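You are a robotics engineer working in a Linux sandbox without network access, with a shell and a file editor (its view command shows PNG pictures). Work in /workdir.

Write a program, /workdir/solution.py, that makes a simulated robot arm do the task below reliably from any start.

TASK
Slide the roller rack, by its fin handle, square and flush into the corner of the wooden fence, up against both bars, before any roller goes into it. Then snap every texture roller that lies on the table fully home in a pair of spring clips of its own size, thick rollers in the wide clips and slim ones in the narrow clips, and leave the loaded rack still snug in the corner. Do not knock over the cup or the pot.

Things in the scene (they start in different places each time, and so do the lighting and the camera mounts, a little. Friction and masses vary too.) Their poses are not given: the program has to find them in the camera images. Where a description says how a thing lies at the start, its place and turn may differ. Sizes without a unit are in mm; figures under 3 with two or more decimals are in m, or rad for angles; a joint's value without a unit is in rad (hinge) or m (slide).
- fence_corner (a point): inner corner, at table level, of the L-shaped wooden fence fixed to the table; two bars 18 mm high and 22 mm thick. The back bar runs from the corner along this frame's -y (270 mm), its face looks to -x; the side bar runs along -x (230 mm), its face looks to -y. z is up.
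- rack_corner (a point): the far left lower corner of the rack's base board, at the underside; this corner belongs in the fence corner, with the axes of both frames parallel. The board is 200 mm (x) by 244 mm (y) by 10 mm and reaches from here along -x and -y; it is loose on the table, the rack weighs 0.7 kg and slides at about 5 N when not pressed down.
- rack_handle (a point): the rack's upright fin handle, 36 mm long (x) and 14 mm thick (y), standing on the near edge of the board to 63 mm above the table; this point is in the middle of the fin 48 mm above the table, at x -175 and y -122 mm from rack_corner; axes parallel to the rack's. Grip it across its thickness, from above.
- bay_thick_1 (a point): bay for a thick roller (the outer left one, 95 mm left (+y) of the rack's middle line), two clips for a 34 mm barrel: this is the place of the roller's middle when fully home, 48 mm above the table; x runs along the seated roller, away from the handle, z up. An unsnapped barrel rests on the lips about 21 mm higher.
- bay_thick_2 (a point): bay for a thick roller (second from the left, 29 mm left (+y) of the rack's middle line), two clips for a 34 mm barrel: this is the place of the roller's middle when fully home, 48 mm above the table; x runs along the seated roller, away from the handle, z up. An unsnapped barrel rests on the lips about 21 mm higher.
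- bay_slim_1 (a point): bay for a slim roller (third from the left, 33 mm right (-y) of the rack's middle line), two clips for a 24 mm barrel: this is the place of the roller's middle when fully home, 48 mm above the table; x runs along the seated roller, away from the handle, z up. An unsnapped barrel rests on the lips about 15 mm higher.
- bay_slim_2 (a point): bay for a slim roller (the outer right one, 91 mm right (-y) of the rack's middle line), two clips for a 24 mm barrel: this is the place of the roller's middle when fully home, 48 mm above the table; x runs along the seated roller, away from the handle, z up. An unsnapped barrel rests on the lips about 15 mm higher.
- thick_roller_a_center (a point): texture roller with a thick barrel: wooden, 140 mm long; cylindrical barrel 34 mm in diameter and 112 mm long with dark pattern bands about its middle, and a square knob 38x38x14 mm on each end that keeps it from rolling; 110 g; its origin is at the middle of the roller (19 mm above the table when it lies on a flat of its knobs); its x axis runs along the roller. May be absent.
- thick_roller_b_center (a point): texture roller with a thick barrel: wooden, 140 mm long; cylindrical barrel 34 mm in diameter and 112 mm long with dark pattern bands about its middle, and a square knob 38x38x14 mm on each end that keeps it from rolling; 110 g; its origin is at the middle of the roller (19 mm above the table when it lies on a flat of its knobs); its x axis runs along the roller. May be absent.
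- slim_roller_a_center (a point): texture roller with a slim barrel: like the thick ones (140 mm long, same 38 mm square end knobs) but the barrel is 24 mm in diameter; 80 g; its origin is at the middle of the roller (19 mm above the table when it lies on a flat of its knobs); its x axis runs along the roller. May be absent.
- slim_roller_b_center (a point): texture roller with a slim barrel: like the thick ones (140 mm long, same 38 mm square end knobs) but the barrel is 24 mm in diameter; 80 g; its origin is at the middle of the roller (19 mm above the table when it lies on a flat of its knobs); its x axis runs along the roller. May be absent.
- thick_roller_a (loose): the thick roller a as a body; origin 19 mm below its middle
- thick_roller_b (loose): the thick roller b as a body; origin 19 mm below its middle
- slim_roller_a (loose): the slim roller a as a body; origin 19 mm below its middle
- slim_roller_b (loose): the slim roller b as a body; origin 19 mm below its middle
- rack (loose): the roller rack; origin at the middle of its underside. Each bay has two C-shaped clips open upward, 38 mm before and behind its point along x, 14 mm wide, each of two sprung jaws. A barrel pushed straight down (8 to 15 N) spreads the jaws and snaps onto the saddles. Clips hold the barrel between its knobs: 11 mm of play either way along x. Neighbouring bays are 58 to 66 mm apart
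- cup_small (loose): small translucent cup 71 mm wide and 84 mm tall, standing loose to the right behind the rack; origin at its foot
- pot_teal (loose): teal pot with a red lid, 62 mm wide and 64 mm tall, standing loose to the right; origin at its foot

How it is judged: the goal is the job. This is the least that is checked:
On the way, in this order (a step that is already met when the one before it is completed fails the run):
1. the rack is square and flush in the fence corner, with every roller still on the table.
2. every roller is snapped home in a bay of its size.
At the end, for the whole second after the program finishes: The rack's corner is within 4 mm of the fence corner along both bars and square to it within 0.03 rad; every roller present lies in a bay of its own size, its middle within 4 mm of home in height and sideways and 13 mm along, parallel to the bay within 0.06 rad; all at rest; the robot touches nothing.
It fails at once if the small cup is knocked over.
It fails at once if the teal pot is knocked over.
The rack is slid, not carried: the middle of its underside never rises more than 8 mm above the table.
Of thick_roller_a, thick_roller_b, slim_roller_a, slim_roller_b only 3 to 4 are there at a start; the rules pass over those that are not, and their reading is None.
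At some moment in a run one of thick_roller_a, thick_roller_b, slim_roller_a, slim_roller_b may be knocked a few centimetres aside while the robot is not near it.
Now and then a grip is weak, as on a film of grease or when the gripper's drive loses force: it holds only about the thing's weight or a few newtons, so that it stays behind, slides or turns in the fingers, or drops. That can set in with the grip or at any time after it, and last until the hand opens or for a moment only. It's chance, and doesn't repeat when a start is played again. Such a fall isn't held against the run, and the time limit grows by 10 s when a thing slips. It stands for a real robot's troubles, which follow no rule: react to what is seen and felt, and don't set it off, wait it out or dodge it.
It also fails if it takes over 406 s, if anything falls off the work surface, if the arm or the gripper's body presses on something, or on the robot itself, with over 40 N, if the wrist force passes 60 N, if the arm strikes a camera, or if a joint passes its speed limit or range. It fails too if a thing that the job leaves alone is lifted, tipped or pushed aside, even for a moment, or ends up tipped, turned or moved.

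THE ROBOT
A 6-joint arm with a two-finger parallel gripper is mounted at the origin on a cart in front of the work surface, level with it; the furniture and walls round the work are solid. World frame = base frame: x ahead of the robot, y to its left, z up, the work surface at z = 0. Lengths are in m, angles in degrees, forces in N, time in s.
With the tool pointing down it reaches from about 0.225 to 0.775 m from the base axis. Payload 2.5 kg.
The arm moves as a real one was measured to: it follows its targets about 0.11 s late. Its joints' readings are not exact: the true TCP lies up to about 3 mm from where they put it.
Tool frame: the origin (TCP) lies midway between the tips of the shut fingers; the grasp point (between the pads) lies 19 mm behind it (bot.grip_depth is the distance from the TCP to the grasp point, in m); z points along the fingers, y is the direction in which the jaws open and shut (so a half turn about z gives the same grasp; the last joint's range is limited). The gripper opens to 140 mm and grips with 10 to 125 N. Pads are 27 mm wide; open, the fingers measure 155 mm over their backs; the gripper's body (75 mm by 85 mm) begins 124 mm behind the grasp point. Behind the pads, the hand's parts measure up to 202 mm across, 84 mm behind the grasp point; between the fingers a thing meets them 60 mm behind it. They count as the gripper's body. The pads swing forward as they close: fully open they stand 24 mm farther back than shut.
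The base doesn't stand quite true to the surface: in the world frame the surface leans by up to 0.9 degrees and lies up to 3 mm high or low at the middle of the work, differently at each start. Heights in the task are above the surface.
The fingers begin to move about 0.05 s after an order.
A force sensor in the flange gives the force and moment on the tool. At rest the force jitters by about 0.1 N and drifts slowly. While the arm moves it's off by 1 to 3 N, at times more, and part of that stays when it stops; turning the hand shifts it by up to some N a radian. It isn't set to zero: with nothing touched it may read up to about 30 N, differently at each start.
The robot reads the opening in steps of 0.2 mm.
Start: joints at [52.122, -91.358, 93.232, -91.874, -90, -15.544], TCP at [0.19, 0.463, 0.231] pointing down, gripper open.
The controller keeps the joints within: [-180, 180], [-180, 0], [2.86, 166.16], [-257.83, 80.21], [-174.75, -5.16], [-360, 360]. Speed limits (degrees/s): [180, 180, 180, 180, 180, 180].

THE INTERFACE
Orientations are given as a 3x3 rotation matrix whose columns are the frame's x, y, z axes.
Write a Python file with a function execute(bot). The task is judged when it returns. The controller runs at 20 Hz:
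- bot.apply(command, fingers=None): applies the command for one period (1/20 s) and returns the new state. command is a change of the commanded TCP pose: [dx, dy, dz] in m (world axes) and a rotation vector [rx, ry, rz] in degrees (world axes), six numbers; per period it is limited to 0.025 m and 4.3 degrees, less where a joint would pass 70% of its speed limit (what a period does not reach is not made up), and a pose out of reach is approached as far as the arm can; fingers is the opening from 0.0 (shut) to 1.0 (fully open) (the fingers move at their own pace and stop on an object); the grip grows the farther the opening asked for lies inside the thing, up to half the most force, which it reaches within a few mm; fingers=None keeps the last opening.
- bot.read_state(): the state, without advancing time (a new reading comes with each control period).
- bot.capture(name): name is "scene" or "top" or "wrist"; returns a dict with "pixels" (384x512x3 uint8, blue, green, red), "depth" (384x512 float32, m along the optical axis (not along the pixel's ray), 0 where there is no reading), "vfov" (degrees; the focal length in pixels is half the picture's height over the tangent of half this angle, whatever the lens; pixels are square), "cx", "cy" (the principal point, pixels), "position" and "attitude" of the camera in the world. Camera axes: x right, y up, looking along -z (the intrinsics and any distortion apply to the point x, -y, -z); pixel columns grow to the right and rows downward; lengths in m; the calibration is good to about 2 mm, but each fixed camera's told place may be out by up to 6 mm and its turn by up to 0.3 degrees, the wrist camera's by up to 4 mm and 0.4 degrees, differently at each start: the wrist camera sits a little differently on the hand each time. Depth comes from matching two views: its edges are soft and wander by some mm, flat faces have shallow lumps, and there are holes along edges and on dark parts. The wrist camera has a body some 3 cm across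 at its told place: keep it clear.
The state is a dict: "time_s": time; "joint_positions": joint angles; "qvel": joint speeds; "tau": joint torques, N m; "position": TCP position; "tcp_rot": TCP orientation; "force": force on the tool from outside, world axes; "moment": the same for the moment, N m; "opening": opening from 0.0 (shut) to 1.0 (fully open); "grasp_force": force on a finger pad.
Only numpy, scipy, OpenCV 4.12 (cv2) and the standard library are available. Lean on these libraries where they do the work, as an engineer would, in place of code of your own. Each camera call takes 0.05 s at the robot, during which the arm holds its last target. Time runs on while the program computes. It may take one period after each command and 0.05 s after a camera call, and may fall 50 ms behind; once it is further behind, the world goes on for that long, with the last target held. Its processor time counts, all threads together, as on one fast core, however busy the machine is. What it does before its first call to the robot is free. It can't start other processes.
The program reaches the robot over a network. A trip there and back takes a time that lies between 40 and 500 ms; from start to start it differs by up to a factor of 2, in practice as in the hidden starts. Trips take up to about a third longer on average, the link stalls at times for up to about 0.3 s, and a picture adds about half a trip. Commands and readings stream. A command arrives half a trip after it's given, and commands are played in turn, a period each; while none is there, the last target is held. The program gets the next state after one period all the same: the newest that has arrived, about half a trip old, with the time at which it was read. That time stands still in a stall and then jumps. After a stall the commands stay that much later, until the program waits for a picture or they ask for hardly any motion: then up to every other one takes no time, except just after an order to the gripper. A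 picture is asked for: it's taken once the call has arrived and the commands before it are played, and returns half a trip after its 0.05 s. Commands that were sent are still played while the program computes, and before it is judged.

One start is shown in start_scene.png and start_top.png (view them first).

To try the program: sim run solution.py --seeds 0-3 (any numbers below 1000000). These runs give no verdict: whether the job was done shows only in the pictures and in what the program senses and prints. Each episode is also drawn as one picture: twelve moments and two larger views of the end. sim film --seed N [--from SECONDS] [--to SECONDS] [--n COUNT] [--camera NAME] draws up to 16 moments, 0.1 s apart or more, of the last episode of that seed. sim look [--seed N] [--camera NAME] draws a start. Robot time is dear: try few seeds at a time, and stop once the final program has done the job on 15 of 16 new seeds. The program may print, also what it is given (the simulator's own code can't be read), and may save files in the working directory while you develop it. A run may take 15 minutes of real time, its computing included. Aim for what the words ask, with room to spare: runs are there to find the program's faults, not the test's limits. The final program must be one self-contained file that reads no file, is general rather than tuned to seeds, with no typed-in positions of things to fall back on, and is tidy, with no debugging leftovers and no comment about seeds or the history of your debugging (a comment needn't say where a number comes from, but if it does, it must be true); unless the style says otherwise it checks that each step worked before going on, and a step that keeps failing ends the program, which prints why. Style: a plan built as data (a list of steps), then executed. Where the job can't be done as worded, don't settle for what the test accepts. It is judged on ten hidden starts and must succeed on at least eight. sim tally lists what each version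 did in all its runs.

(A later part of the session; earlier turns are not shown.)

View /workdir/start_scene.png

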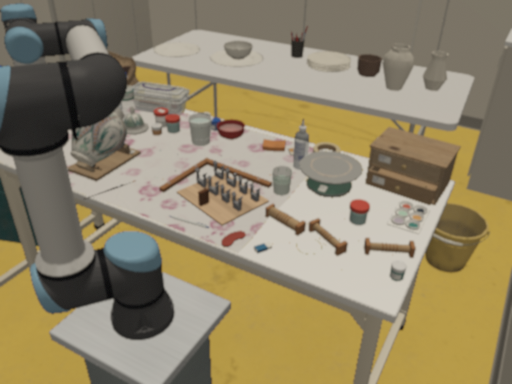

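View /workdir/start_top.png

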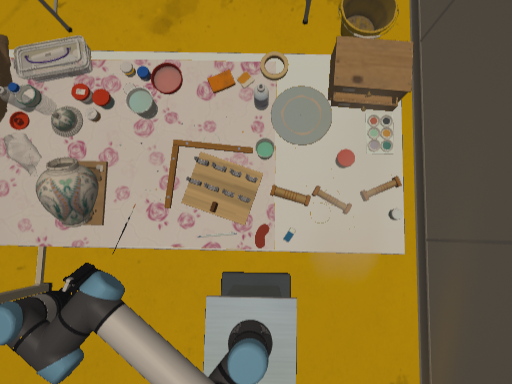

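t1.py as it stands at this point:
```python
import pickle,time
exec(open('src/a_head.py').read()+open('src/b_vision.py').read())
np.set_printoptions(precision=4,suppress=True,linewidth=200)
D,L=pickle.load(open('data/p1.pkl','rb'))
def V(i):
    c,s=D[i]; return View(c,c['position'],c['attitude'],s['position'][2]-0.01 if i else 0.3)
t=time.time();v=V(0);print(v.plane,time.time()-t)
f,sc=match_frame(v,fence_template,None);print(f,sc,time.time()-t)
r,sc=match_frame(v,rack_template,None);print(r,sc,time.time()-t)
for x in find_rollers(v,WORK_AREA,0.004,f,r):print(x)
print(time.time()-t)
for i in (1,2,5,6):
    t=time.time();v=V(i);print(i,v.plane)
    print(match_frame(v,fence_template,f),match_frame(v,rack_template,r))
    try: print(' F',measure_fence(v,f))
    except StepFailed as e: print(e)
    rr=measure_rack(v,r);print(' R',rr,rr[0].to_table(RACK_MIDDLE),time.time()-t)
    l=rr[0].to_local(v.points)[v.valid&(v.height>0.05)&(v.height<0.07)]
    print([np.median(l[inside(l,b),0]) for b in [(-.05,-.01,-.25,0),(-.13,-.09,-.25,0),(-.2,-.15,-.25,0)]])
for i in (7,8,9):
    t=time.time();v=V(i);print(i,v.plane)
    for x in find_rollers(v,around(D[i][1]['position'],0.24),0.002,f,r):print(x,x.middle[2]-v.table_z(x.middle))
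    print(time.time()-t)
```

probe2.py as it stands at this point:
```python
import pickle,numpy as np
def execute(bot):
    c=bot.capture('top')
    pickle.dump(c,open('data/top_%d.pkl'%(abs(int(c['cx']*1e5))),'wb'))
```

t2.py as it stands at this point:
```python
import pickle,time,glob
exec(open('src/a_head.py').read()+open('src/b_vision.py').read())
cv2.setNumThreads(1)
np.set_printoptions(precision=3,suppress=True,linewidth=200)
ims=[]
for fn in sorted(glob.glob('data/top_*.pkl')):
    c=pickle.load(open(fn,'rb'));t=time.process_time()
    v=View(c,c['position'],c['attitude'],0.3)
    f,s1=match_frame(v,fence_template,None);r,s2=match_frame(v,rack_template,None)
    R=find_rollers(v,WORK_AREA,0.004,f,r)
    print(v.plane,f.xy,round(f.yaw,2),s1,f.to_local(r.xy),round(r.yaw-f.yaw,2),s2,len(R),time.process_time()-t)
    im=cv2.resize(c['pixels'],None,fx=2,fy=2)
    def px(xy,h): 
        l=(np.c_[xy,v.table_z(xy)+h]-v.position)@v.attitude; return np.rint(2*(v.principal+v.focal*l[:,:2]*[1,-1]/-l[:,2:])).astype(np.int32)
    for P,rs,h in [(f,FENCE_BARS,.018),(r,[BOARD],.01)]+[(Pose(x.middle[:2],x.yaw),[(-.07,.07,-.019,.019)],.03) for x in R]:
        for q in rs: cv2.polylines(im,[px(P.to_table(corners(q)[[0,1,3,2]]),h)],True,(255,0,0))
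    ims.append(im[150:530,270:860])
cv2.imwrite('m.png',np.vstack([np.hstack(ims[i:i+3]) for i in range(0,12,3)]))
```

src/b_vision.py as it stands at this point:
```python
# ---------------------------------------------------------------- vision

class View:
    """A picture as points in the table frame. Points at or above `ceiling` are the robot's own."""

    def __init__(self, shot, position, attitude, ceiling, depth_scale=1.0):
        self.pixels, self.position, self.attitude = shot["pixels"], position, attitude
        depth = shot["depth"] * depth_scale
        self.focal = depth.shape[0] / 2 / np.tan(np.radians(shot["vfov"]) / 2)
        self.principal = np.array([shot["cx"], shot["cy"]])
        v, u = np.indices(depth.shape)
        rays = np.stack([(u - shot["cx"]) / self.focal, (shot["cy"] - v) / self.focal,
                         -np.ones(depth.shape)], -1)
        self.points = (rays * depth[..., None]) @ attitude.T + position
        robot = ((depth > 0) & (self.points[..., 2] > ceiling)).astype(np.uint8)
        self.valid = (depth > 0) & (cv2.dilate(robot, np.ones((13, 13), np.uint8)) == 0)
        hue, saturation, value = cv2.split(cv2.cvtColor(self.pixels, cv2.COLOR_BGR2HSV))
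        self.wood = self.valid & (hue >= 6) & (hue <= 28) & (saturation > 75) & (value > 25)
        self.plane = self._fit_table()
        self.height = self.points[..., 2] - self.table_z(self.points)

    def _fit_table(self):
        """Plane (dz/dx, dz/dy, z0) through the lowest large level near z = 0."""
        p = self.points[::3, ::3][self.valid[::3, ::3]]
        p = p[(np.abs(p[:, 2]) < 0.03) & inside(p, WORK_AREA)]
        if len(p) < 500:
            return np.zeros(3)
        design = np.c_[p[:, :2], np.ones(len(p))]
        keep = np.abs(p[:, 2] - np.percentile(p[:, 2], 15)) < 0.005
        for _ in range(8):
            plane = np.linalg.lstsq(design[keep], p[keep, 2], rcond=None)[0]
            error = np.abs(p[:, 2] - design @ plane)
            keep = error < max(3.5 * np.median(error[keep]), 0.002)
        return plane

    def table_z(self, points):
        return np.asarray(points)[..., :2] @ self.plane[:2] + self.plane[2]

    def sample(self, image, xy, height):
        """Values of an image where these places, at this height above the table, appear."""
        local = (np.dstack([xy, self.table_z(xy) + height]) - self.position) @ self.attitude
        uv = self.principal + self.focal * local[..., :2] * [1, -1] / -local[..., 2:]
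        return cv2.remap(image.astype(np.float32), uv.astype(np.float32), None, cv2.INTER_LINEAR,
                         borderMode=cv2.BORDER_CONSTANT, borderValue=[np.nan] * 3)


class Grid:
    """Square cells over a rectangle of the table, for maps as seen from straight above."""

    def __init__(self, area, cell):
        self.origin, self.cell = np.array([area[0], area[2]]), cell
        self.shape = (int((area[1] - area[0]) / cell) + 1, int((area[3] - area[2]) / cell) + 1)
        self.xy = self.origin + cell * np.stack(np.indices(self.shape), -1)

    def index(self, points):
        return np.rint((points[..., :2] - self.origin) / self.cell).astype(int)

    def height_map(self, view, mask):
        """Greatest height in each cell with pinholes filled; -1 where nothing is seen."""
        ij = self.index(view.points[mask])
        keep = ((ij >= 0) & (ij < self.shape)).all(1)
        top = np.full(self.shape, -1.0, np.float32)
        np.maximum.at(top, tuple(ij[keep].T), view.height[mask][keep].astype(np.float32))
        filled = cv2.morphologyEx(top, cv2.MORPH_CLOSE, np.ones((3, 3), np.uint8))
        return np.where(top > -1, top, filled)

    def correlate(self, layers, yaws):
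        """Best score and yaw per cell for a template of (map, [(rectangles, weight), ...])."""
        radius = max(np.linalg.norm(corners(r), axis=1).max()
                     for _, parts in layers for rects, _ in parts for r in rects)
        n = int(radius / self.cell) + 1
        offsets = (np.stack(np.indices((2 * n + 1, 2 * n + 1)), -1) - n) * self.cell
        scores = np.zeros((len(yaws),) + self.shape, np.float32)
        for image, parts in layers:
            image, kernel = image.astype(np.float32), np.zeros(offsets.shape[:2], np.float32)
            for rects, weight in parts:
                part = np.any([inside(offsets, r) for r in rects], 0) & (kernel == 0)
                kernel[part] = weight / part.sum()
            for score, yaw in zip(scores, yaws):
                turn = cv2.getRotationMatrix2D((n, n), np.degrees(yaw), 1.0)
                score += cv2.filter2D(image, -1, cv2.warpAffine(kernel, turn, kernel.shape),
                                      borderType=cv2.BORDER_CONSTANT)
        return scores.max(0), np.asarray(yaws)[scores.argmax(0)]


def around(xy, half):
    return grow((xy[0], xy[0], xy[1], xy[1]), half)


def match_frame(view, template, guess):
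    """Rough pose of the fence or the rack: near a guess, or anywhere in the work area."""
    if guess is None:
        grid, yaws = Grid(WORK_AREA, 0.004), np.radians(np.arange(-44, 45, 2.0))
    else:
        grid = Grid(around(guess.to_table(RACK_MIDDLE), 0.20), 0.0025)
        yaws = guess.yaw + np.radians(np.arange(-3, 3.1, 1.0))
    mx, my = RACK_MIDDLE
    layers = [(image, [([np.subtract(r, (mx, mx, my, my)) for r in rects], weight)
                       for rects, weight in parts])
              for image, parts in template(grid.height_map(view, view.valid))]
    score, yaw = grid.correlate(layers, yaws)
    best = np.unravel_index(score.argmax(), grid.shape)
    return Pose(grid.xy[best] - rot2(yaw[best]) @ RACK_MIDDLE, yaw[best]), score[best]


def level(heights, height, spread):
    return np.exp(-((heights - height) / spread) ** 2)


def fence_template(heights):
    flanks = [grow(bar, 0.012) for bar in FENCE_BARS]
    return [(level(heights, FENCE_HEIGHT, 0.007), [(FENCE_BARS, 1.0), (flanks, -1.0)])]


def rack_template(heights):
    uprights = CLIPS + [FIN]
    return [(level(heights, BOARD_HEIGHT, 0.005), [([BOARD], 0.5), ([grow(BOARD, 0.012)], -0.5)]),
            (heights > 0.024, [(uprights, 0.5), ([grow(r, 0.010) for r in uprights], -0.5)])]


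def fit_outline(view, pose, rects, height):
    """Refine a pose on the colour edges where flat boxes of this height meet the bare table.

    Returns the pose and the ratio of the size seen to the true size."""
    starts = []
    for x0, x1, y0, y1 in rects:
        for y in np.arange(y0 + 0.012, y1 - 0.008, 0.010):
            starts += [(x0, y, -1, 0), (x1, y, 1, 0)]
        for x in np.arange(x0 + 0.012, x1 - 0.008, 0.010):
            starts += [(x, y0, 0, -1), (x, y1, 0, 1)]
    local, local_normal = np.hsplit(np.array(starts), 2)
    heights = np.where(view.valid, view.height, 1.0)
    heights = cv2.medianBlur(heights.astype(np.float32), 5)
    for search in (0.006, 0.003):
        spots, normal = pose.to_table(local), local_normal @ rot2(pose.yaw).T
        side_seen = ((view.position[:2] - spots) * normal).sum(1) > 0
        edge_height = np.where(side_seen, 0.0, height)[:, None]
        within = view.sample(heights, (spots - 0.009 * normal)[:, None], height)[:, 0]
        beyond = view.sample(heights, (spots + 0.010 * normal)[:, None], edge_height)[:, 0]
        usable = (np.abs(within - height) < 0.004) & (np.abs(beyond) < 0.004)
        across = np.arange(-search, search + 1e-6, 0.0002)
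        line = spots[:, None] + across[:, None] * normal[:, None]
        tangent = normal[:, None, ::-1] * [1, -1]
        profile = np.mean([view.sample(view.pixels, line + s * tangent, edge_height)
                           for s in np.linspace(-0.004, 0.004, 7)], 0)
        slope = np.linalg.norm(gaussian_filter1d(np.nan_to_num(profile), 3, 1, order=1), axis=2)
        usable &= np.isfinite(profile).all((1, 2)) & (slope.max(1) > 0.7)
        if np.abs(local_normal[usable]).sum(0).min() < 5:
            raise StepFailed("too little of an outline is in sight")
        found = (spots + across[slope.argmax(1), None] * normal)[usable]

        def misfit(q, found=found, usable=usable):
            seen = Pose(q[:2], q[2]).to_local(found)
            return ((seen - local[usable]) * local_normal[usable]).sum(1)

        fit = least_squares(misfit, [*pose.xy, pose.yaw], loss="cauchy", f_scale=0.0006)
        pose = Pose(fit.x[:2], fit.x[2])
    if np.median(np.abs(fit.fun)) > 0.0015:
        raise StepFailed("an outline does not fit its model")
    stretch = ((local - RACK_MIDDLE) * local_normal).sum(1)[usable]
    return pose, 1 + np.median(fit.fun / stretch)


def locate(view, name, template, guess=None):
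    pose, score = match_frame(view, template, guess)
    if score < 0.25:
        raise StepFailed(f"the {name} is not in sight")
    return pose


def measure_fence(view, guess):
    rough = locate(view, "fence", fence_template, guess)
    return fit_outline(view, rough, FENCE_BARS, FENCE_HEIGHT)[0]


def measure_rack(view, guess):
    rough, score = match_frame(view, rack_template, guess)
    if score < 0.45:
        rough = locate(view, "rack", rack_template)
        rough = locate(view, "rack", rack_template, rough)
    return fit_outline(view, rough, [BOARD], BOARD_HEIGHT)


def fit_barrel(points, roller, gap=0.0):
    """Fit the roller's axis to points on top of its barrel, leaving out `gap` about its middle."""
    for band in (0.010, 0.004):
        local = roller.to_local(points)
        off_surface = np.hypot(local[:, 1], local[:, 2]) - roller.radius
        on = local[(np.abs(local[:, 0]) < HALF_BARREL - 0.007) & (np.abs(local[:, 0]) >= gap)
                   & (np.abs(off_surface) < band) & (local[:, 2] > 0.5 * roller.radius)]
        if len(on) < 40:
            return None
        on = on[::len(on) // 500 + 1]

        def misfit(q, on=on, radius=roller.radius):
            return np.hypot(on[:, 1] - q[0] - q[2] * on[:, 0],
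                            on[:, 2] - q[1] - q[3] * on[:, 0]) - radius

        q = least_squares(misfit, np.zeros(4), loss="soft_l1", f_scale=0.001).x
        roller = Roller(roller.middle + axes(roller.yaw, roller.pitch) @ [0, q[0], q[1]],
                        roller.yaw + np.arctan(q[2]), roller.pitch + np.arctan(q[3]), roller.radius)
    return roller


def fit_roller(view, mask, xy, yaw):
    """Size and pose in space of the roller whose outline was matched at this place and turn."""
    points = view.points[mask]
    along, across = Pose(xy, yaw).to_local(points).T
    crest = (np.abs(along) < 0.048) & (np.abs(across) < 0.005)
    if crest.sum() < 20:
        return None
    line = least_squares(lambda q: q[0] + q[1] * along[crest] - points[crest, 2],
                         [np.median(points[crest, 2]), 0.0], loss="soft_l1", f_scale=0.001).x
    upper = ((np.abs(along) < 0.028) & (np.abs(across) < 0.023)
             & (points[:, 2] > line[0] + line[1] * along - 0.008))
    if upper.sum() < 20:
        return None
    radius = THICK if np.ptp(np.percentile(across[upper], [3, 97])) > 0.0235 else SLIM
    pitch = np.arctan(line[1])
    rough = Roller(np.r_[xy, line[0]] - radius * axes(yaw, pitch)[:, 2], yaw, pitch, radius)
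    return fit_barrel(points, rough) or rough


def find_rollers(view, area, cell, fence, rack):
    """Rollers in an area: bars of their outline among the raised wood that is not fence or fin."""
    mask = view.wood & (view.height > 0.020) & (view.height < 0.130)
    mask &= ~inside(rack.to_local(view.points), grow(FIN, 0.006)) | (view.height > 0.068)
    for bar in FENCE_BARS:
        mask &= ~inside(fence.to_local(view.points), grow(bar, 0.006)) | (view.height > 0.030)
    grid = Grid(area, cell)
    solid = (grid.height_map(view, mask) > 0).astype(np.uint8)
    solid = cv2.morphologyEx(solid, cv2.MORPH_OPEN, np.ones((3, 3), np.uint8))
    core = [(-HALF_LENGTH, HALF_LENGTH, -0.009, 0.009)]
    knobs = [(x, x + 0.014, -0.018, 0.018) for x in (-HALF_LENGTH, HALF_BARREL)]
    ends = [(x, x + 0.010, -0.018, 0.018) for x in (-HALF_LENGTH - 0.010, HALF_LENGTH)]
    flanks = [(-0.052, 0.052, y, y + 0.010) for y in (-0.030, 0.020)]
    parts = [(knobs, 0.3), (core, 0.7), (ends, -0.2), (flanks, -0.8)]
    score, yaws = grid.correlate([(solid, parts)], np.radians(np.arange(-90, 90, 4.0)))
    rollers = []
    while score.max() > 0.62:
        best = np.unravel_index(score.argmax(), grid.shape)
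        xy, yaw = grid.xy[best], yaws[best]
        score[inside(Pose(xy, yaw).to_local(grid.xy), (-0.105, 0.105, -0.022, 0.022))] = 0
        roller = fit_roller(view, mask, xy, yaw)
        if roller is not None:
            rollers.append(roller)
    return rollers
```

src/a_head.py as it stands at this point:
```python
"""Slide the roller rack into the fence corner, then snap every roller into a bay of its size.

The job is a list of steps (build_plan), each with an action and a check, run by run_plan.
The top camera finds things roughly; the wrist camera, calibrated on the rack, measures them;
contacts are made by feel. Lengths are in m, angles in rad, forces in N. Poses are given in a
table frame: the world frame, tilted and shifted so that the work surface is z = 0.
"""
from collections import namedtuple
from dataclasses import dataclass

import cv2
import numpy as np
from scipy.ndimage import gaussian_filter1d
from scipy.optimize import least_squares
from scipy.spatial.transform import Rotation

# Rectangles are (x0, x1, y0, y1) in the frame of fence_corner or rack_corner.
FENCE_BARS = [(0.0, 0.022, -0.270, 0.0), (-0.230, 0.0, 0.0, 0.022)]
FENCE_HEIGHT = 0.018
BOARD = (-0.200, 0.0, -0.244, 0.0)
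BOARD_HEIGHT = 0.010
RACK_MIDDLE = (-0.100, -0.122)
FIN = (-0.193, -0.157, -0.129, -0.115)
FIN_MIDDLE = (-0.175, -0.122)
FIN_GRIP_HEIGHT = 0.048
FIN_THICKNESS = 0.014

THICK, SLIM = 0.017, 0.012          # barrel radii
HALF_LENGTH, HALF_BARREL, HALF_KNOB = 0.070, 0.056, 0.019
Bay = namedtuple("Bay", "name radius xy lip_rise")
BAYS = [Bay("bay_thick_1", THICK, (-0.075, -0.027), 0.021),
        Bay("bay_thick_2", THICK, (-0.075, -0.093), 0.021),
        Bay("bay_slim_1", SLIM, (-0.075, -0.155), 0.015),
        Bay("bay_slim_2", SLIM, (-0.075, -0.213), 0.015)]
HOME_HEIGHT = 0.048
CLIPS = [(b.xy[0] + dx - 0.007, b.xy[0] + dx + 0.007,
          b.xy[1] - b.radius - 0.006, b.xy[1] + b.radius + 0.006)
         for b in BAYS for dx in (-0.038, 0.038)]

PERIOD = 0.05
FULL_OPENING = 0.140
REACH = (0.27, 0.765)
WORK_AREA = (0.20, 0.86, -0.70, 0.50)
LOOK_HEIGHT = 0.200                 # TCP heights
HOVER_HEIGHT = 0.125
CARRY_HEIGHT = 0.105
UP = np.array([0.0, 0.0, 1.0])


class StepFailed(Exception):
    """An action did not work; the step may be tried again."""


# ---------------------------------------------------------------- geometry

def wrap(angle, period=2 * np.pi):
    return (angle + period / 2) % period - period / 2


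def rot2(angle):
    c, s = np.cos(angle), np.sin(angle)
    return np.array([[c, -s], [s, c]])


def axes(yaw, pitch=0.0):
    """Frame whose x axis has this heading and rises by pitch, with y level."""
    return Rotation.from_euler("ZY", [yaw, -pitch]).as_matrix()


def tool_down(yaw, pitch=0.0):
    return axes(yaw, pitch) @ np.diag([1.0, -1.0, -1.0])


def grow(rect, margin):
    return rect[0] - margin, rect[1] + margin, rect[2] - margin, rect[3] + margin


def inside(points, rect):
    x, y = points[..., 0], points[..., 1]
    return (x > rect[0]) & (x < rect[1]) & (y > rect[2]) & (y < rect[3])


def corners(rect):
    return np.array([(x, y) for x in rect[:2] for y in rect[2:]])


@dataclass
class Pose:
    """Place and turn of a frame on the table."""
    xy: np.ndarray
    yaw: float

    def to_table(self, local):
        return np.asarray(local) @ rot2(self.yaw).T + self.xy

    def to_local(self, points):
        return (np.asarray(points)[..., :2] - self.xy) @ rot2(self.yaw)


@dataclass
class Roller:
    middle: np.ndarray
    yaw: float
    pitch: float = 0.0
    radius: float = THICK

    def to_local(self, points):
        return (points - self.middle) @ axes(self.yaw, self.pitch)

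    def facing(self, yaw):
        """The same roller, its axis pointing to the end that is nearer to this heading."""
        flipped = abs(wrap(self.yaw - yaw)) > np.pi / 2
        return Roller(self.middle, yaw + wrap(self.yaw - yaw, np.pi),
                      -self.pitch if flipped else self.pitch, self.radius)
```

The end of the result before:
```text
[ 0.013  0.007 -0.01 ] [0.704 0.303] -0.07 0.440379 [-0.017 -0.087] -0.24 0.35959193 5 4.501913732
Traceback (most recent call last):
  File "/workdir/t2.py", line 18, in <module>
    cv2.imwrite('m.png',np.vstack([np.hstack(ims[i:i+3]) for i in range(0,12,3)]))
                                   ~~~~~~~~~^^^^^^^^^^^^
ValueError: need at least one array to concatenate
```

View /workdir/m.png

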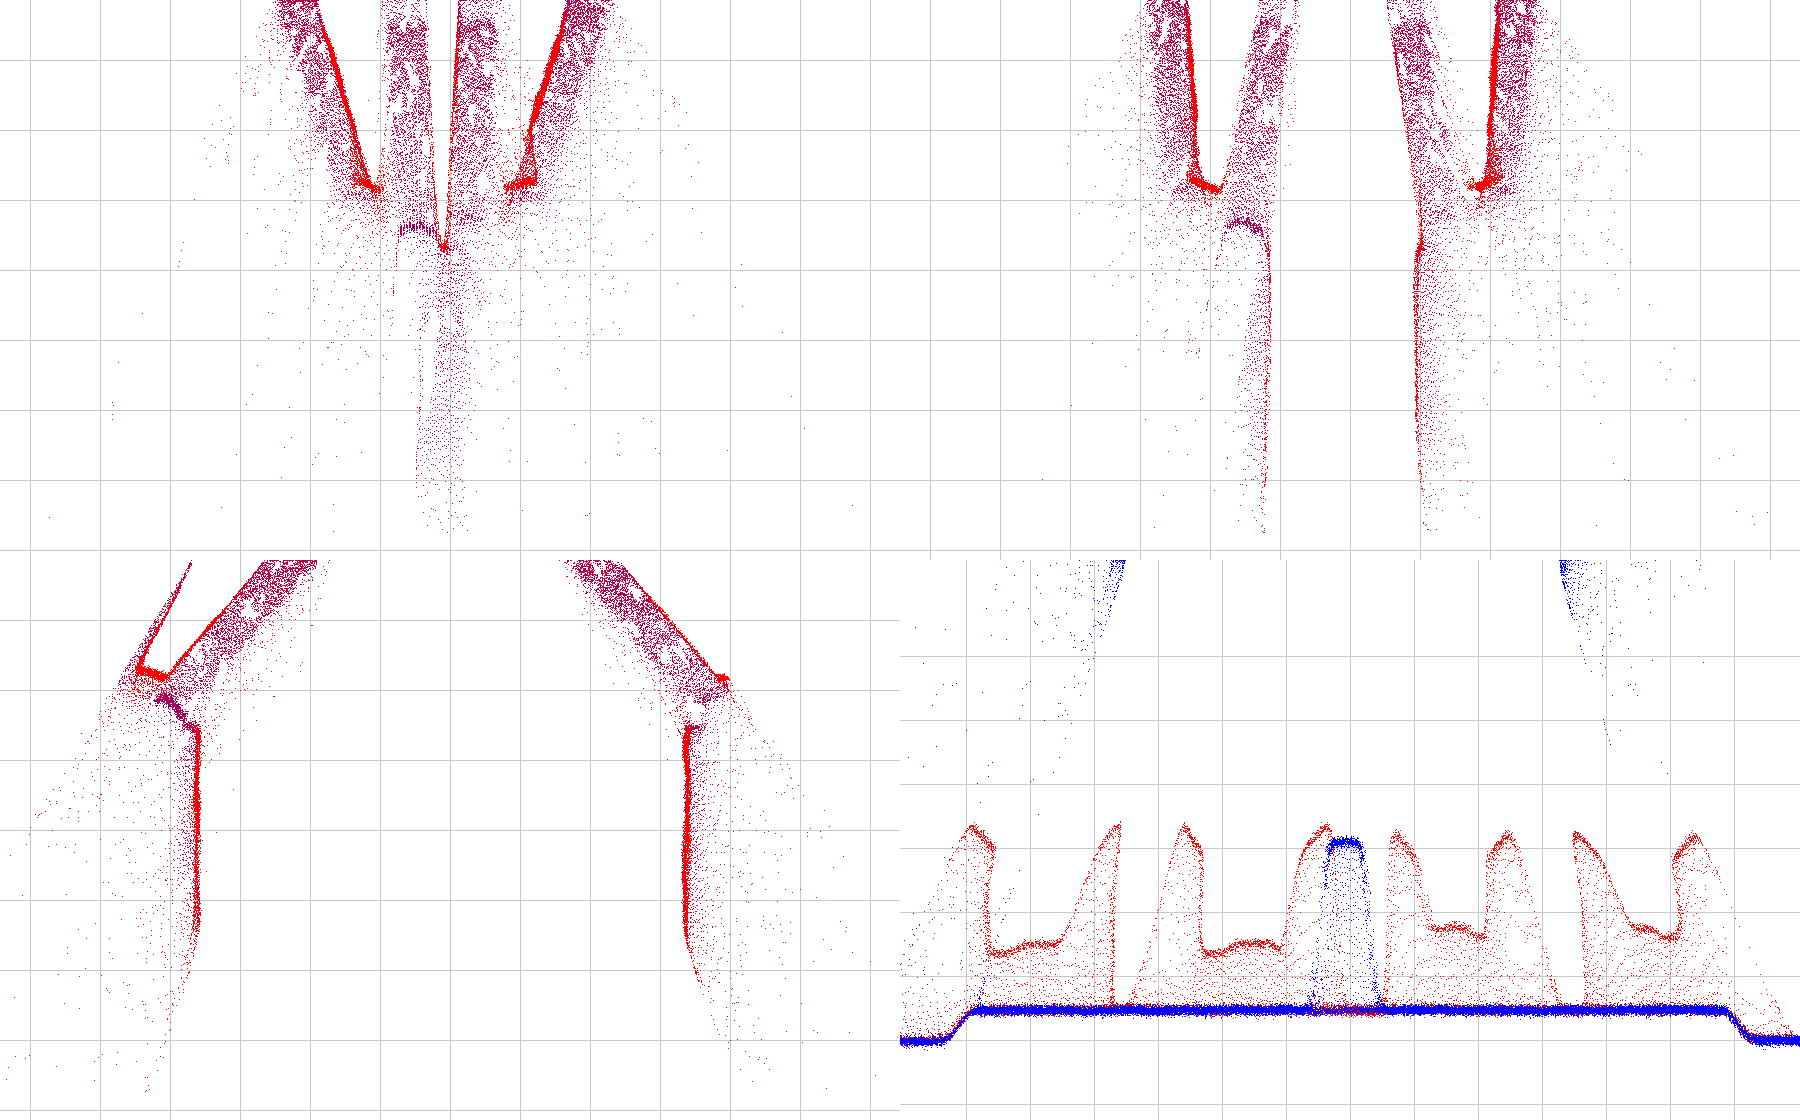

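```bash
cd /workdir; rm data/top_*; sed -i "s/abs(int(c\['cx'\]\*1e5))/abs(int(c['position'][0]*1e7))/" probe2.py; sim run probe2.py --seeds 7-18 | tail -1; python3 -m cProfile -s tottime t2.py | head -32
```

View /workdir/m.png

```text
12 run
[ 0.013  0.007 -0.01 ] [0.704 0.303] -0.07 0.440379 [-0.017 -0.087] -0.24 0.35959193 5 3.9618063589999997
[ 0.006 -0.006  0.004] [0.687 0.292] 0.1 0.45221934 [-0.025 -0.059] -0.1 0.3939076 4 4.7217138499999995
[ 0.014 -0.004 -0.016] [0.692 0.343] -0.1 0.44505423 [-0.033 -0.102] -0.21 0.35251483 5 3.7358133549999994
[ 0.004 -0.004 -0.009] [0.688 0.338] -0.03 0.40986574 [-0.027 -0.077] -0.21 0.39541024 5 3.768648003000001
[-0.001 -0.008  0.008] [0.684 0.309] 0.03 0.44723475 [-0.034 -0.061] -0.21 0.38927245 5 3.2242334059999997
[0.001 0.015 0.002] [0.692 0.319] -0.14 0.499985 [-0.033 -0.094] -0.1 0.40824243 4 3.4631279259999985
[-0.004 -0.002 -0.   ] [0.672 0.325] 0.03 0.44052944 [-0.05  -0.074] -0.03 0.40799916 6 4.341395972000001
[-0.006 -0.006  0.009] [0.665 0.31 ] 0.17 0.4208672 [-0.041 -0.074] 0.0 0.38504943 5 3.9635594760000004
[ 0.012  0.012 -0.006] [0.68  0.293] 0.03 0.46394747 [-0.03  -0.082] -0.1 0.41271394 5 3.255657645999996
[0.003 0.012 0.003] [0.692 0.291] -0.17 0.48711532 [-0.064 -0.072] 0.07 0.39985782 6 4.724342413000002
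[-0.01   0.012  0.011] [0.68  0.331] -0.14 0.37776646 [-0.062 -0.074] 0.14 0.4465908 6 3.8133820299999996
[-0.001  0.006  0.003] [0.708 0.307] -0.14 0.41473648 [-0.045 -0.051] 0.03 0.3627087 4 2.9826348479999965
         1114441 function calls (1096266 primitive calls) in 46.938 seconds

   Ordered by: internal time

   ncalls  tottime  percall  cumtime  percall filename:lineno(function)
     2160   41.786    0.019   41.786    0.019 {filter2D}
      120    0.658    0.005    0.658    0.005 {method 'argmax' of 'numpy.ndarray' objects}
       36    0.318    0.009   43.253    1.201 <string>:183(correlate)
       36    0.295    0.008    0.572    0.016 <string>:174(height_map)
     2160    0.253    0.000    0.253    0.000 {warpAffine}
       12    0.212    0.018    0.372    0.031 <string>:122(__init__)
      168    0.210    0.001    0.215    0.001 <string>:96(to_local)
    13483    0.197    0.000    0.197    0.000 {method 'reduce' of 'numpy.ufunc' objects}
     2160    0.130    0.000    0.130    0.000 {getRotationMatrix2D}
        1    0.108    0.108    0.108    0.108 {imwrite}
       36    0.108    0.003    0.119    0.003 <string>:171(index)
      480    0.099    0.000    0.099    0.000 <string>:78(inside)
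     4706    0.094    0.000    0.094    0.000 <string>:311(misfit)
      505    0.066    0.000    0.066    0.000 {built-in method marshal.loads}
       60    0.061    0.001    1.387    0.023 <string>:321(fit_roller)
```

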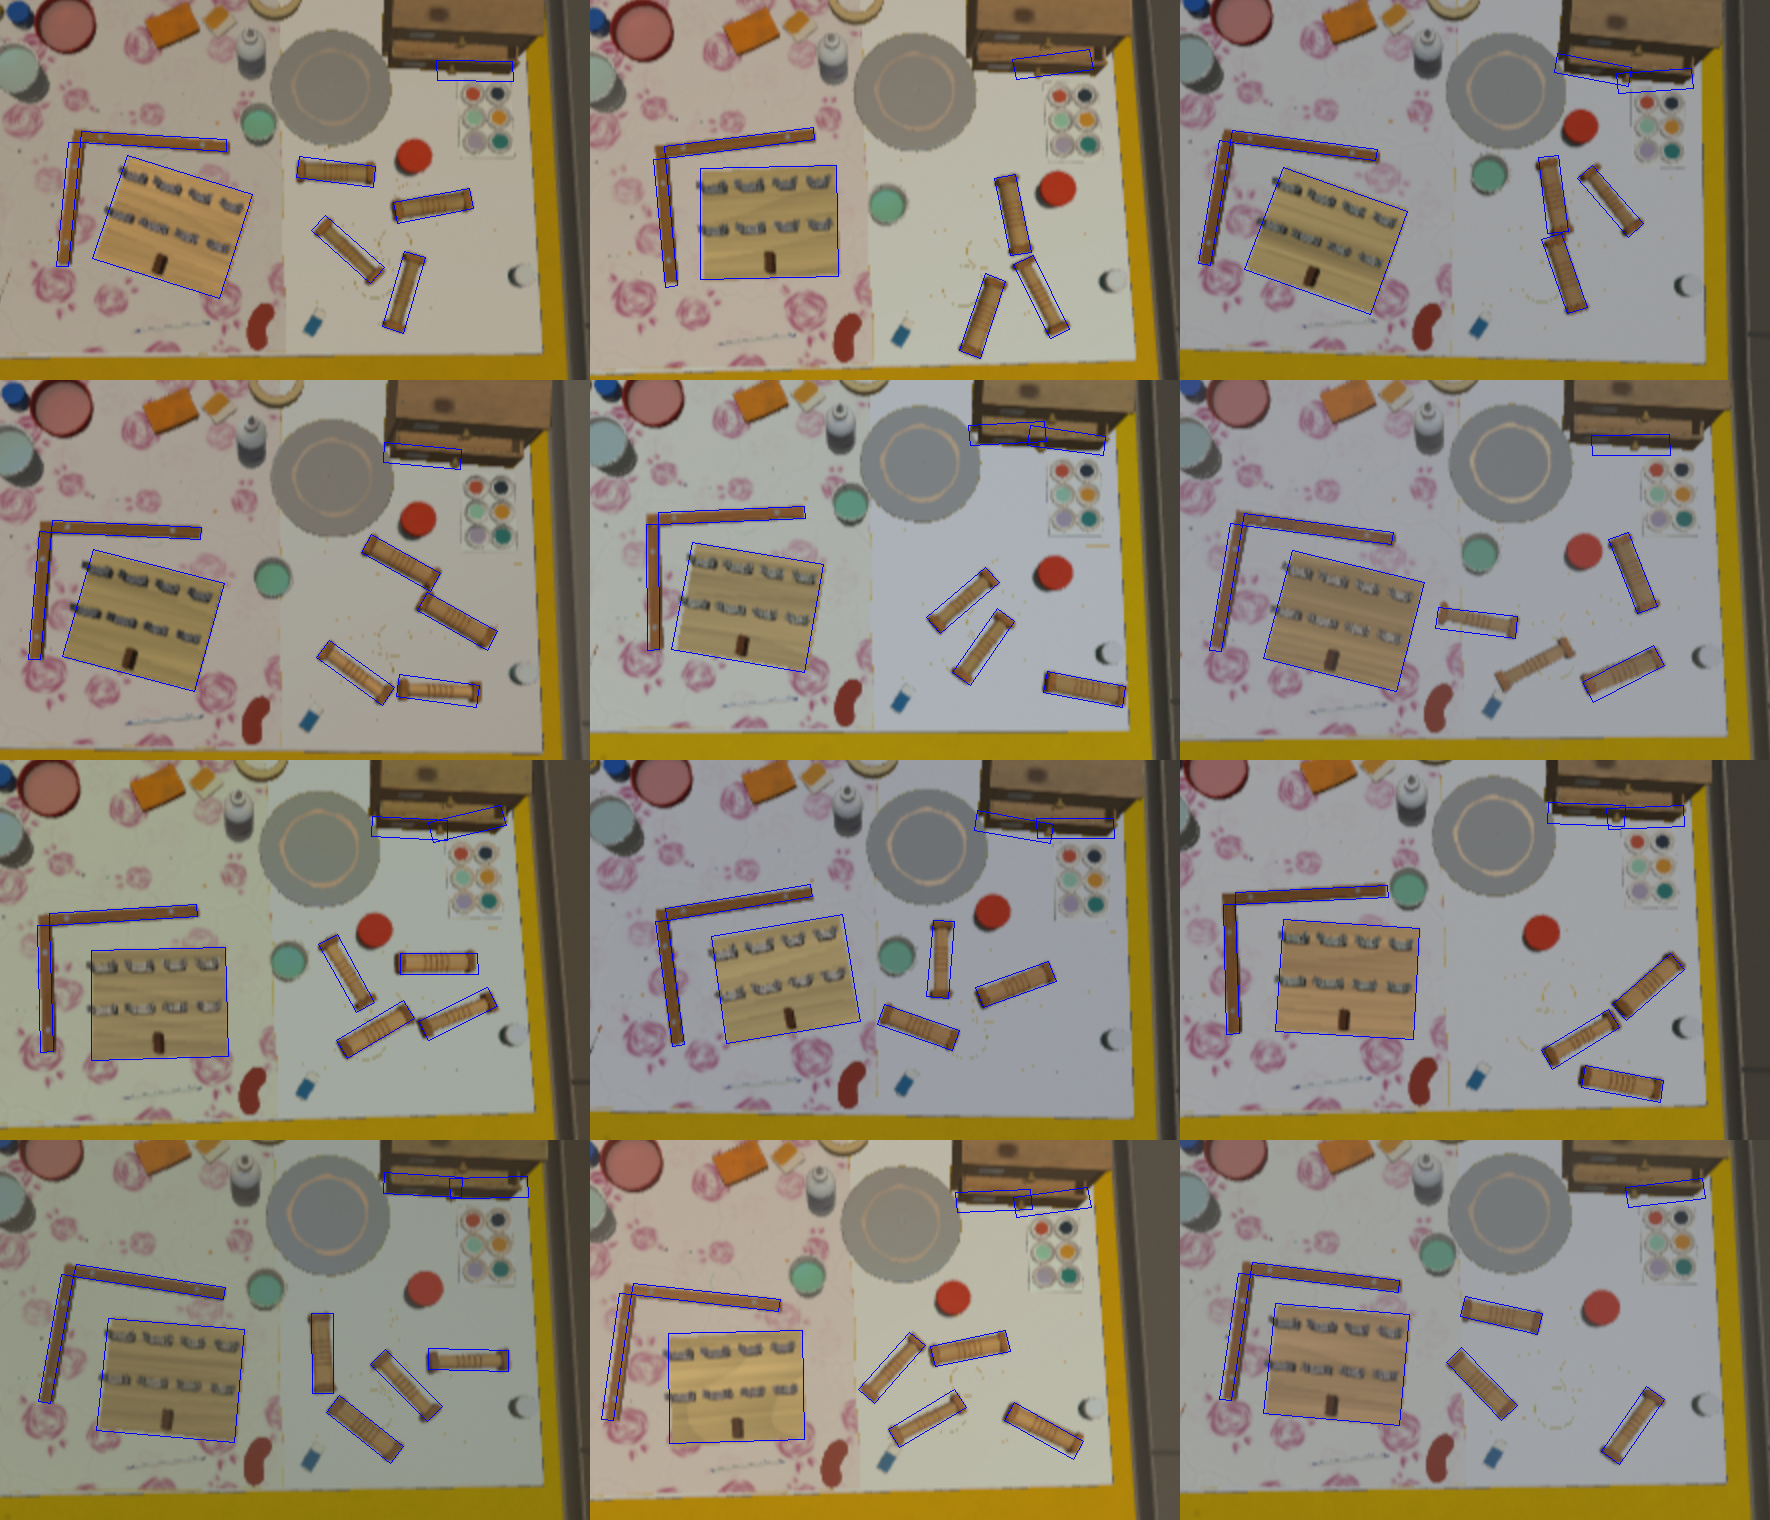

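```bash
cd /workdir; python3 - <<'E'
s=open('src/b_vision.py').read()
a=s.index("        scores = np.zeros((len(yaws),)");b=s.index("        return scores.max(0)")
s=s[:a]+'''        size = [fft.next_fast_len(side + n, real=True) for side in self.shape]
        spectra = 0
        for image, parts in layers:
            kernel = np.zeros(offsets.shape[:2], np.float32)
            for rects, weight in parts:
                part = np.any([inside(offsets, r) for r in rects], 0) & (kernel == 0)
                kernel[part] = weight / part.sum()
            turned = np.array([cv2.warpAffine(
                kernel, cv2.getRotationMatrix2D((n, n), np.degrees(yaw) + 180, 1.0), kernel.shape)
                for yaw in yaws])
            spectra += fft.rfft2(turned, size) * fft.rfft2(image.astype(np.float32), size)
        scores = fft.irfft2(spectra, size)[:, n:n + self.shape[0], n:n + self.shape[1]]
'''+s[b:]
s=s.replace('''        hue, saturation, value = cv2.split(cv2.cvtColor(self.pixels, cv2.COLOR_BGR2HSV))
        self.wood = self.valid & (hue >= 6) & (hue <= 28) & (saturation > 75) & (value > 25)
''','''        hue, saturation, value = cv2.split(cv2.cvtColor(self.pixels, cv2.COLOR_BGR2HSV))
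        self.wood = self.valid & (hue >= 5) & (hue <= 30) & (saturation > 62) & (value > 25)
''')
s=s.replace('''    mask = view.wood & (view.height > 0.020) & (view.height < 0.130)
    mask &= ~inside(rack.to_local(view.points), grow(FIN, 0.006)) | (view.height > 0.068)
    for bar in FENCE_BARS:
        mask &= ~inside(fence.to_local(view.points), grow(bar, 0.006)) | (view.height > 0.030)
''','''    mask = view.wood & (view.height > 0.014) & (view.height < 0.130)
    known = [(rack, BOARD, 0.021), (rack, FIN, 0.068)] + [(fence, b, 0.028) for b in FENCE_BARS]
    for pose, rect, top in known:
        mask[mask] = ((view.height[mask] > top)
                      | ~inside(pose.to_local(view.points[mask]), grow(rect, 0.008)))
''')
s=s.replace('''    rollers = []
    while score.max() > 0.62:''','''    score[np.linalg.norm(grid.xy, axis=-1) > REACH[1] + 0.03] = 0
    rollers = []
    while score.max() > 0.55:''')
s=s.replace("        roller = fit_roller(view, mask, xy, yaw)\n","        roller = fit_roller(view, mask, xy, yaw)\n")
open('src/b_vision.py','w').write(s)
s=open('src/a_head.py').read().replace("from scipy.ndimage","from scipy import fft\nfrom scipy.ndimage");open('src/a_head.py','w').write(s)
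s=open('t2.py').read()
s=s.replace("    im=cv2.resize","""    hsv=cv2.cvtColor(c['pixels'],cv2.COLOR_BGR2HSV)
    ms=[inside(Pose(x.middle[:2],x.yaw).to_local(v.points),(-.05,.05,-.005,.005))&v.valid&(v.height>.01) for x in R]
    m=np.any(ms,0);tb=v.valid&(abs(v.height)<.003)&inside(v.points,(.35,.6,-.45,-.15));cl=v.valid&(v.height>.035)&inside(r.to_local(v.points),(-.13,0,-.24,0))
    print('   roller',np.percentile(hsv[m],[5,95],axis=0).ravel(),'table',np.median(hsv[tb],0),'clip',np.median(hsv[cl],0),[(x.radius,int((v.wood&(v.height>.008)&inside(Pose(x.middle[:2],x.yaw).to_local(v.points),(-.045,.045,-.024,.024))).sum())) for x in R])
    im=cv2.resize""")
open('t2.py','w').write(s)
E
sed -i 's/        roller = fit_roller(view, mask, xy, yaw)/&/' src/b_vision.py; python3 t2.py; python3 t1.py
```

```text
[ 0.013  0.007 -0.01 ] [0.704 0.303] -0.07 0.4403742 [-0.017 -0.087] -0.24 0.35964486 4 0.6094589400000001
   roller [ 16. 134. 119.  20. 161. 138.] table [ 21.  34. 177.] clip [11. 25. 90.] [(0.017, 217), (0.012, 214), (0.012, 160), (0.012, 151)]
[ 0.006 -0.006  0.004] [0.687 0.292] 0.1 0.4522184 [-0.025 -0.059] -0.1 0.39390764 3 0.3853867259999999
   roller [ 16.  130.  130.   19.  152.8 153.8] table [ 30.  21. 185.] clip [20. 16. 87.] [(0.012, 253), (0.017, 233), (0.012, 174)]
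[ 0.014 -0.004 -0.016] [0.692 0.343] -0.1 0.44500744 [-0.033 -0.102] -0.21 0.35265073 3 0.325848562
   roller [ 15.   116.    98.85  17.   138.15 125.  ] table [105.   8. 161.] clip [45.  14.5 84. ] [(0.017, 209), (0.012, 144), (0.017, 227)]
[ 0.004 -0.004 -0.009] [0.688 0.338] -0.03 0.409844 [-0.027 -0.077] -0.21 0.39547706 4 0.32478535399999986
   roller [ 15.  131.8 119.8  17.  159.  165. ] table [ 21.  22. 165.] clip [20.  6. 72.] [(0.012, 218), (0.012, 170), (0.017, 231), (0.012, 153)]
[-0.001 -0.008  0.008] [0.684 0.309] 0.03 0.44714102 [-0.034 -0.061] -0.21 0.3892702 3 0.3060830870000002
   roller [ 15.  116.  126.   19.  142.3 143. ] table [104.  15. 182.] clip [34. 19. 95.] [(0.012, 162), (0.012, 152), (0.012, 212)]
[0.001 0.015 0.002] [0.692 0.319] -0.14 0.49999094 [-0.033 -0.094] -0.1 0.4082586 4 0.335684917
   roller [ 14.   79.7 113.   18.  104.7 134. ] table [107.  14. 166.] clip [15. 16. 98.] [(0.012, 226), (0.012, 211), (0.012, 150), (0.012, 144)]
[-0.004 -0.002 -0.   ] [0.672 0.325] 0.03 0.4405037 [-0.05  -0.074] -0.03 0.40799916 4 0.3397485090000001
   roller [ 16. 119. 125.  18. 152. 155.] table [ 51.  14. 168.] clip [20. 39. 97.] [(0.017, 223), (0.012, 215), (0.012, 157), (0.012, 157)]
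[-0.006 -0.006  0.009] [0.665 0.31 ] 0.17 0.4209027 [-0.041 -0.074] 0.0 0.3850504 3 0.29702872999999963
   roller [ 15. 118. 116.  16. 144. 140.] table [108.  16. 164.] clip [ 17.   21.  103.5] [(0.017, 218), (0.017, 221), (0.012, 151)]
[ 0.012  0.012 -0.006] [0.68  0.293] 0.03 0.46387944 [-0.03  -0.082] -0.1 0.41288546 3 0.3025111339999995
   roller [ 15.   124.   112.    17.   146.75 145.  ] table [105.   9. 165.] clip [40. 14. 89.] [(0.012, 230), (0.012, 222), (0.012, 162)]
[0.003 0.012 0.003] [0.692 0.291] -0.17 0.48708943 [-0.064 -0.072] 0.07 0.39985496 4 0.35397048399999953
   roller [ 17.   105.   108.65  20.   123.35 135.  ] table [ 46.  17. 154.] clip [23.  43.  85.5] [(0.017, 233), (0.017, 236), (0.012, 168), (0.012, 150)]
[-0.01   0.012  0.011] [0.68  0.331] -0.14 0.37775213 [-0.062 -0.074] 0.14 0.4465908 4 0.33240750499999994
   roller [ 15.   124.   141.25  18.   151.   175.  ] table [ 28.  25. 186.] clip [ 14.  38. 103.] [(0.017, 217), (0.012, 218), (0.012, 154), (0.012, 152)]
[-0.001  0.006  0.003] [0.708 0.307] -0.14 0.4148383 [-0.045 -0.051] 0.03 0.36269405 3 0.3227216130000006
   roller [ 14. 104. 120.  18. 120. 140.] table [105.  12. 167.] clip [ 8. 13. 91.] [(0.017, 216), (0.017, 216), (0.012, 158)]
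[-0.0111  0.0022  0.0092] 0.028025150299072266
Pose(xy=array([0.674 , 0.3427]), yaw=np.float64(0.13962634015954636)) 0.41392517 0.11965703964233398
Pose(xy=array([0.634 , 0.2667]), yaw=np.float64(0.13962634015954636)) 0.40735334 0.24130845069885254
Roller(middle=array([ 0.5492, -0.1202,  0.0173]), yaw=np.float64(-1.0530213567185702), pitch=np.float64(0.04281290857021587), radius=0.017)
Roller(middle=array([ 0.4856, -0.3121,  0.0245]), yaw=np.float64(-1.510496225359872), pitch=np.float64(0.007530760605672902), radius=0.012)
Roller(middle=array([ 0.6454, -0.2654,  0.0139]), yaw=np.float64(-0.462758806070292), pitch=np.float64(0.0032199552359056874), radius=0.012)
Roller(middle=array([ 0.4873, -0.4399,  0.0178]), yaw=np.float64(-1.0429370777107116), pitch=np.float64(-0.027222792918325384), radius=0.012)
0.3593783378601074
1 [-0.0133 -0.0001  0.0106]
(Pose(xy=array([0.6717, 0.3391]), yaw=np.float64(0.15707963267948966)), np.float32(0.5826625)) (Pose(xy=array([0.6389, 0.2603]), yaw=np.float64(0.12217304763960307)), np.float32(0.6342562))
 F Pose(xy=array([0.6725, 0.3424]), yaw=np.float64(0.1701943850713304))
 R (Pose(xy=array([0.6386, 0.2612]), yaw=np.float64(0.12662229621236823)), np.float64(0.997123231300035)) [0.5548 0.1275] 0.17270565032958984
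[np.float64(-0.035912661791045596), np.float64(-0.11132479162331521), np.float64(-0.17057890768397138)]
2 [-0.0136 -0.0003  0.0104]
(Pose(xy=array([0.6014, 0.3238]), yaw=np.float64(0.12217304763960307)), np.float32(0.32962155)) (Pose(xy=array([0.6389, 0.2628]), yaw=np.float64(0.12217304763960307)), np.float32(0.6387338))
too little of an outline is in sight
 R (Pose(xy=array([0.6403, 0.2635]), yaw=np.float64(0.12600307549485784)), np.float64(0.9997102853278474)) [0.5565 0.1299] 0.15602684020996094
[np.float64(-0.038736157067765974), np.float64(-0.11334385051677034), np.float64(-0.1722395770846758)]
5 [-0.0132 -0.0046  0.0113]
(Pose(xy=array([0.6718, 0.3355]), yaw=np.float64(0.17453292519943295)), np.float32(0.74399525)) (Pose(xy=array([0.6414, 0.2553]), yaw=np.float64(0.12217304763960307)), np.float32(0.6279122))
 F Pose(xy=array([0.672 , 0.3345]), yaw=np.float64(0.17261087447386445))
Traceback (most recent call last):
  File "/workdir/t1.py", line 17, in <module>
    rr=measure_rack(v,r);print(' R',rr,rr[0].to_table(RACK_MIDDLE),time.time()-t)
  File "<string>", line 300, in measure_rack
  File "<string>", line 278, in fit_outline
StepFailed: an outline does not fit its model
```

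```bash
cd /workdir; python3 - <<'E'
s=open('src/b_vision.py').read()
s=s.replace('''        fit = least_squares(misfit, [*pose.xy, pose.yaw], loss="cauchy", f_scale=0.0006)
        pose = Pose(fit.x[:2], fit.x[2])
    if np.median(np.abs(fit.fun)) > 0.0015:''','''        q = robust_fit(misfit, [*pose.xy, pose.yaw], 0.0004)
        pose = Pose(q[:2], q[2])
    if np.median(np.abs(misfit(q))) > 0.0020:''').replace("np.median(fit.fun / stretch)","misfit(q) @ stretch / (stretch @ stretch)")
s=s.replace('least_squares(misfit, np.zeros(4), loss="soft_l1", f_scale=0.001).x','robust_fit(misfit, np.zeros(4), 0.001)')
a=s.index("    line = least_squares(lambda q");b=s.index("    pitch = np.arctan(line[1])")
s=s[:a]+'''    line = robust_fit(lambda q: q[0] + q[1] * along[crest] - points[crest, 2],
                      [np.median(points[crest, 2]), 0.0], 0.001)
    strip = Grid((-0.027, 0.027, -0.024, 0.024), 0.001).xy
    spots = Pose(xy, yaw).to_table(strip)
    flank = line[0] + line[1] * strip[..., 0] - view.table_z(spots) - 0.018
    covered = view.sample(np.where(view.wood, view.height, 0.0), spots, flank) > flank - 0.003
    seen = view.sample(view.valid, spots, flank) > 0.99
    width = 0.049 * (covered & seen).sum() / max(seen.sum(), 1)
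    DBG(width)
    radius = THICK if width > THICK + SLIM else SLIM
'''+s[b:]
open('src/b_vision.py','w').write(s)
s=open('src/a_head.py').read().replace('''@dataclass
class Pose''','''def robust_fit(misfit, start, noise):
    return least_squares(lambda q: misfit(q) / noise, start, loss="soft_l1", x_scale="jac").x


@dataclass
class Pose''');open('src/a_head.py','w').write(s)
E
sed -i '2a DBG=lambda w:print("   w",round(w*1000,1),end="")' t1.py t2.py; python3 t1.py; python3 t2.py | grep -v roller | cut -c1-60
```

```text
[-0.0111  0.0022  0.0092] 0.07439327239990234
Pose(xy=array([0.674 , 0.3427]), yaw=np.float64(0.13962634015954636)) 0.41392517 0.26903676986694336
Pose(xy=array([0.634 , 0.2667]), yaw=np.float64(0.13962634015954636)) 0.40735334 0.47013354301452637
   w 33.0   w 31.2   w 25.2   w 23.6Roller(middle=array([ 0.5492, -0.1202,  0.0173]), yaw=np.float64(-1.0530214762666357), pitch=np.float64(0.04281292894022254), radius=0.017)
Roller(middle=array([ 0.4844, -0.3122,  0.0184]), yaw=np.float64(-1.509479889841911), pitch=np.float64(-0.005746629725267242), radius=0.017)
Roller(middle=array([ 0.6454, -0.2654,  0.0139]), yaw=np.float64(-0.46276063546064444), pitch=np.float64(0.0032193711008061347), radius=0.012)
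Roller(middle=array([ 0.4873, -0.4399,  0.0178]), yaw=np.float64(-1.0429377868221916), pitch=np.float64(-0.02722288883677019), radius=0.012)
0.5882298946380615
1 [-0.0133 -0.0001  0.0106]
(Pose(xy=array([0.6717, 0.3391]), yaw=np.float64(0.15707963267948966)), np.float32(0.5826625)) (Pose(xy=array([0.6389, 0.2603]), yaw=np.float64(0.12217304763960307)), np.float32(0.6342562))
 F Pose(xy=array([0.6729, 0.3413]), yaw=np.float64(0.16688844421962384))
 R (Pose(xy=array([0.6391, 0.2623]), yaw=np.float64(0.12601929700628553)), np.float64(0.9899996927813809)) [0.5552 0.1287] 0.1650841236114502
[np.float64(-0.036489601800327676), np.float64(-0.11187829629287241), np.float64(-0.17114965487047273)]
2 [-0.0136 -0.0003  0.0104]
(Pose(xy=array([0.6014, 0.3238]), yaw=np.float64(0.12217304763960307)), np.float32(0.32962155)) (Pose(xy=array([0.6389, 0.2628]), yaw=np.float64(0.12217304763960307)), np.float32(0.6387338))
too little of an outline is in sight
 R (Pose(xy=array([0.6406, 0.2626]), yaw=np.float64(0.12491477665157519)), np.float64(0.9920977999031958)) [0.5565 0.1291] 0.15620708465576172
[np.float64(-0.038707812666867715), np.float64(-0.11332100305825979), np.float64(-0.17221431965641265)]
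5 [-0.0132 -0.0046  0.0113]
(Pose(xy=array([0.6718, 0.3355]), yaw=np.float64(0.17453292519943295)), np.float32(0.74399525)) (Pose(xy=array([0.6414, 0.2553]), yaw=np.float64(0.12217304763960307)), np.float32(0.6279122))
 F Pose(xy=array([0.6728, 0.3348]), yaw=np.float64(0.17375472893859192))
 R (Pose(xy=array([0.6394, 0.2553]), yaw=np.float64(0.1254614532310571)), np.float64(0.9899246560288388)) [0.5554 0.1217] 0.163316011428833
[np.float64(-0.036168871756070725), np.float64(-0.11082803962862152), np.float64(-0.1721917381787384)]
6 [-0.0085 -0.0045  0.0089]
(Pose(xy=array([0.6793, 0.3355]), yaw=np.float64(0.17453292519943295)), np.float32(0.69661415)) (Pose(xy=array([0.6489, 0.2553]), yaw=np.float64(0.12217304763960307)), np.float32(0.598265))
 F Pose(xy=array([0.6798, 0.3361]), yaw=np.float64(0.17490663108346302))
 R (Pose(xy=array([0.6473, 0.2554]), yaw=np.float64(0.12605105147425177)), np.float64(0.9912460910467125)) [0.5634 0.1218] 0.15978384017944336
[np.float64(-0.03719663713776336), np.float64(-0.11297632945317014), np.float64(-0.17525431856628565)]
7 [-0.015   0.0001  0.0113]
   w 33.0   w 32.9   w 26.3   w 22.1Roller(middle=array([ 0.4923, -0.3179,  0.0222]), yaw=np.float64(-1.4987534516894647), pitch=np.float64(-0.0009786579329609576), radius=0.017) 0.0183265945332128
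Roller(middle=array([ 0.5484, -0.1234,  0.0213]), yaw=np.float64(-1.0164396626648657), pitch=np.float64(-0.01241342667004003), radius=0.017) 0.018244145953410406
Roller(middle=array([ 0.4923, -0.4457,  0.0223]), yaw=np.float64(-0.9769724183164011), pitch=np.float64(-0.007870623928229709), radius=0.012) 0.018389943392282716
Roller(middle=array([ 0.6414, -0.2695,  0.0198]), yaw=np.float64(-0.5278151470734607), pitch=np.float64(-0.011785563249739969), radius=0.012) 0.018114593593586872
0.1585862636566162
8 [-0.0105 -0.0011  0.0084]
   w 32.9   w 24.6Roller(middle=array([ 0.4982, -0.314 ,  0.0222]), yaw=np.float64(-1.494122704886347), pitch=np.float64(0.0018526660907089334), radius=0.017) 0.01860539047128602
Roller(middle=array([ 0.4963, -0.4433,  0.0224]), yaw=np.float64(-0.9646479932149006), pitch=np.float64(-0.00038040354928150914), radius=0.012) 0.018665618921068793
0.13602876663208008
9 [-0.0138  0.0016  0.0105]
   w 36.5Roller(middle=array([ 0.5533, -0.1223,  0.0211]), yaw=np.float64(-1.0032936001571804), pitch=np.float64(-0.003840455996488766), radius=0.017) 0.018424457117919388
0.11647939682006836
   w 34.5   w 29.5   w 24.4   w 25.3[ 0.013  0.007 -0.01 ] [
   w 32.3   w 33.0   w 25.2[ 0.006 -0.006  0.004] [0.687 0.2
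   w 33.5   w 25.3   w 32.7[ 0.014 -0.004 -0.016] [0.692 0.3
   w 31.5   w 25.1   w 31.6   w 27.0[ 0.004 -0.004 -0.009] [
   w 25.6   w 23.7   w 28.6[-0.001 -0.008  0.008] [0.684 0.3
   w 30.4   w 30.2   w 22.9   w 22.9[0.001 0.015 0.002] [0.6
   w 31.3   w 30.6   w 24.6   w 25.6[-0.004 -0.002 -0.   ] [
   w 30.1   w 31.8   w 25.7[-0.006 -0.006  0.009] [0.665 0.3
   w 30.7   w 29.5   w 25.5[ 0.012  0.012 -0.006] [0.68  0.2
   w 31.5   w 32.1   w 24.6   w 22.9[0.003 0.012 0.003] [0.6
   w 32.4   w 31.7   w 25.6   w 26.0[-0.01   0.012  0.011] [
   w 30.0   w 30.5   w 21.7[-0.001  0.006  0.003] [0.708 0.3
```

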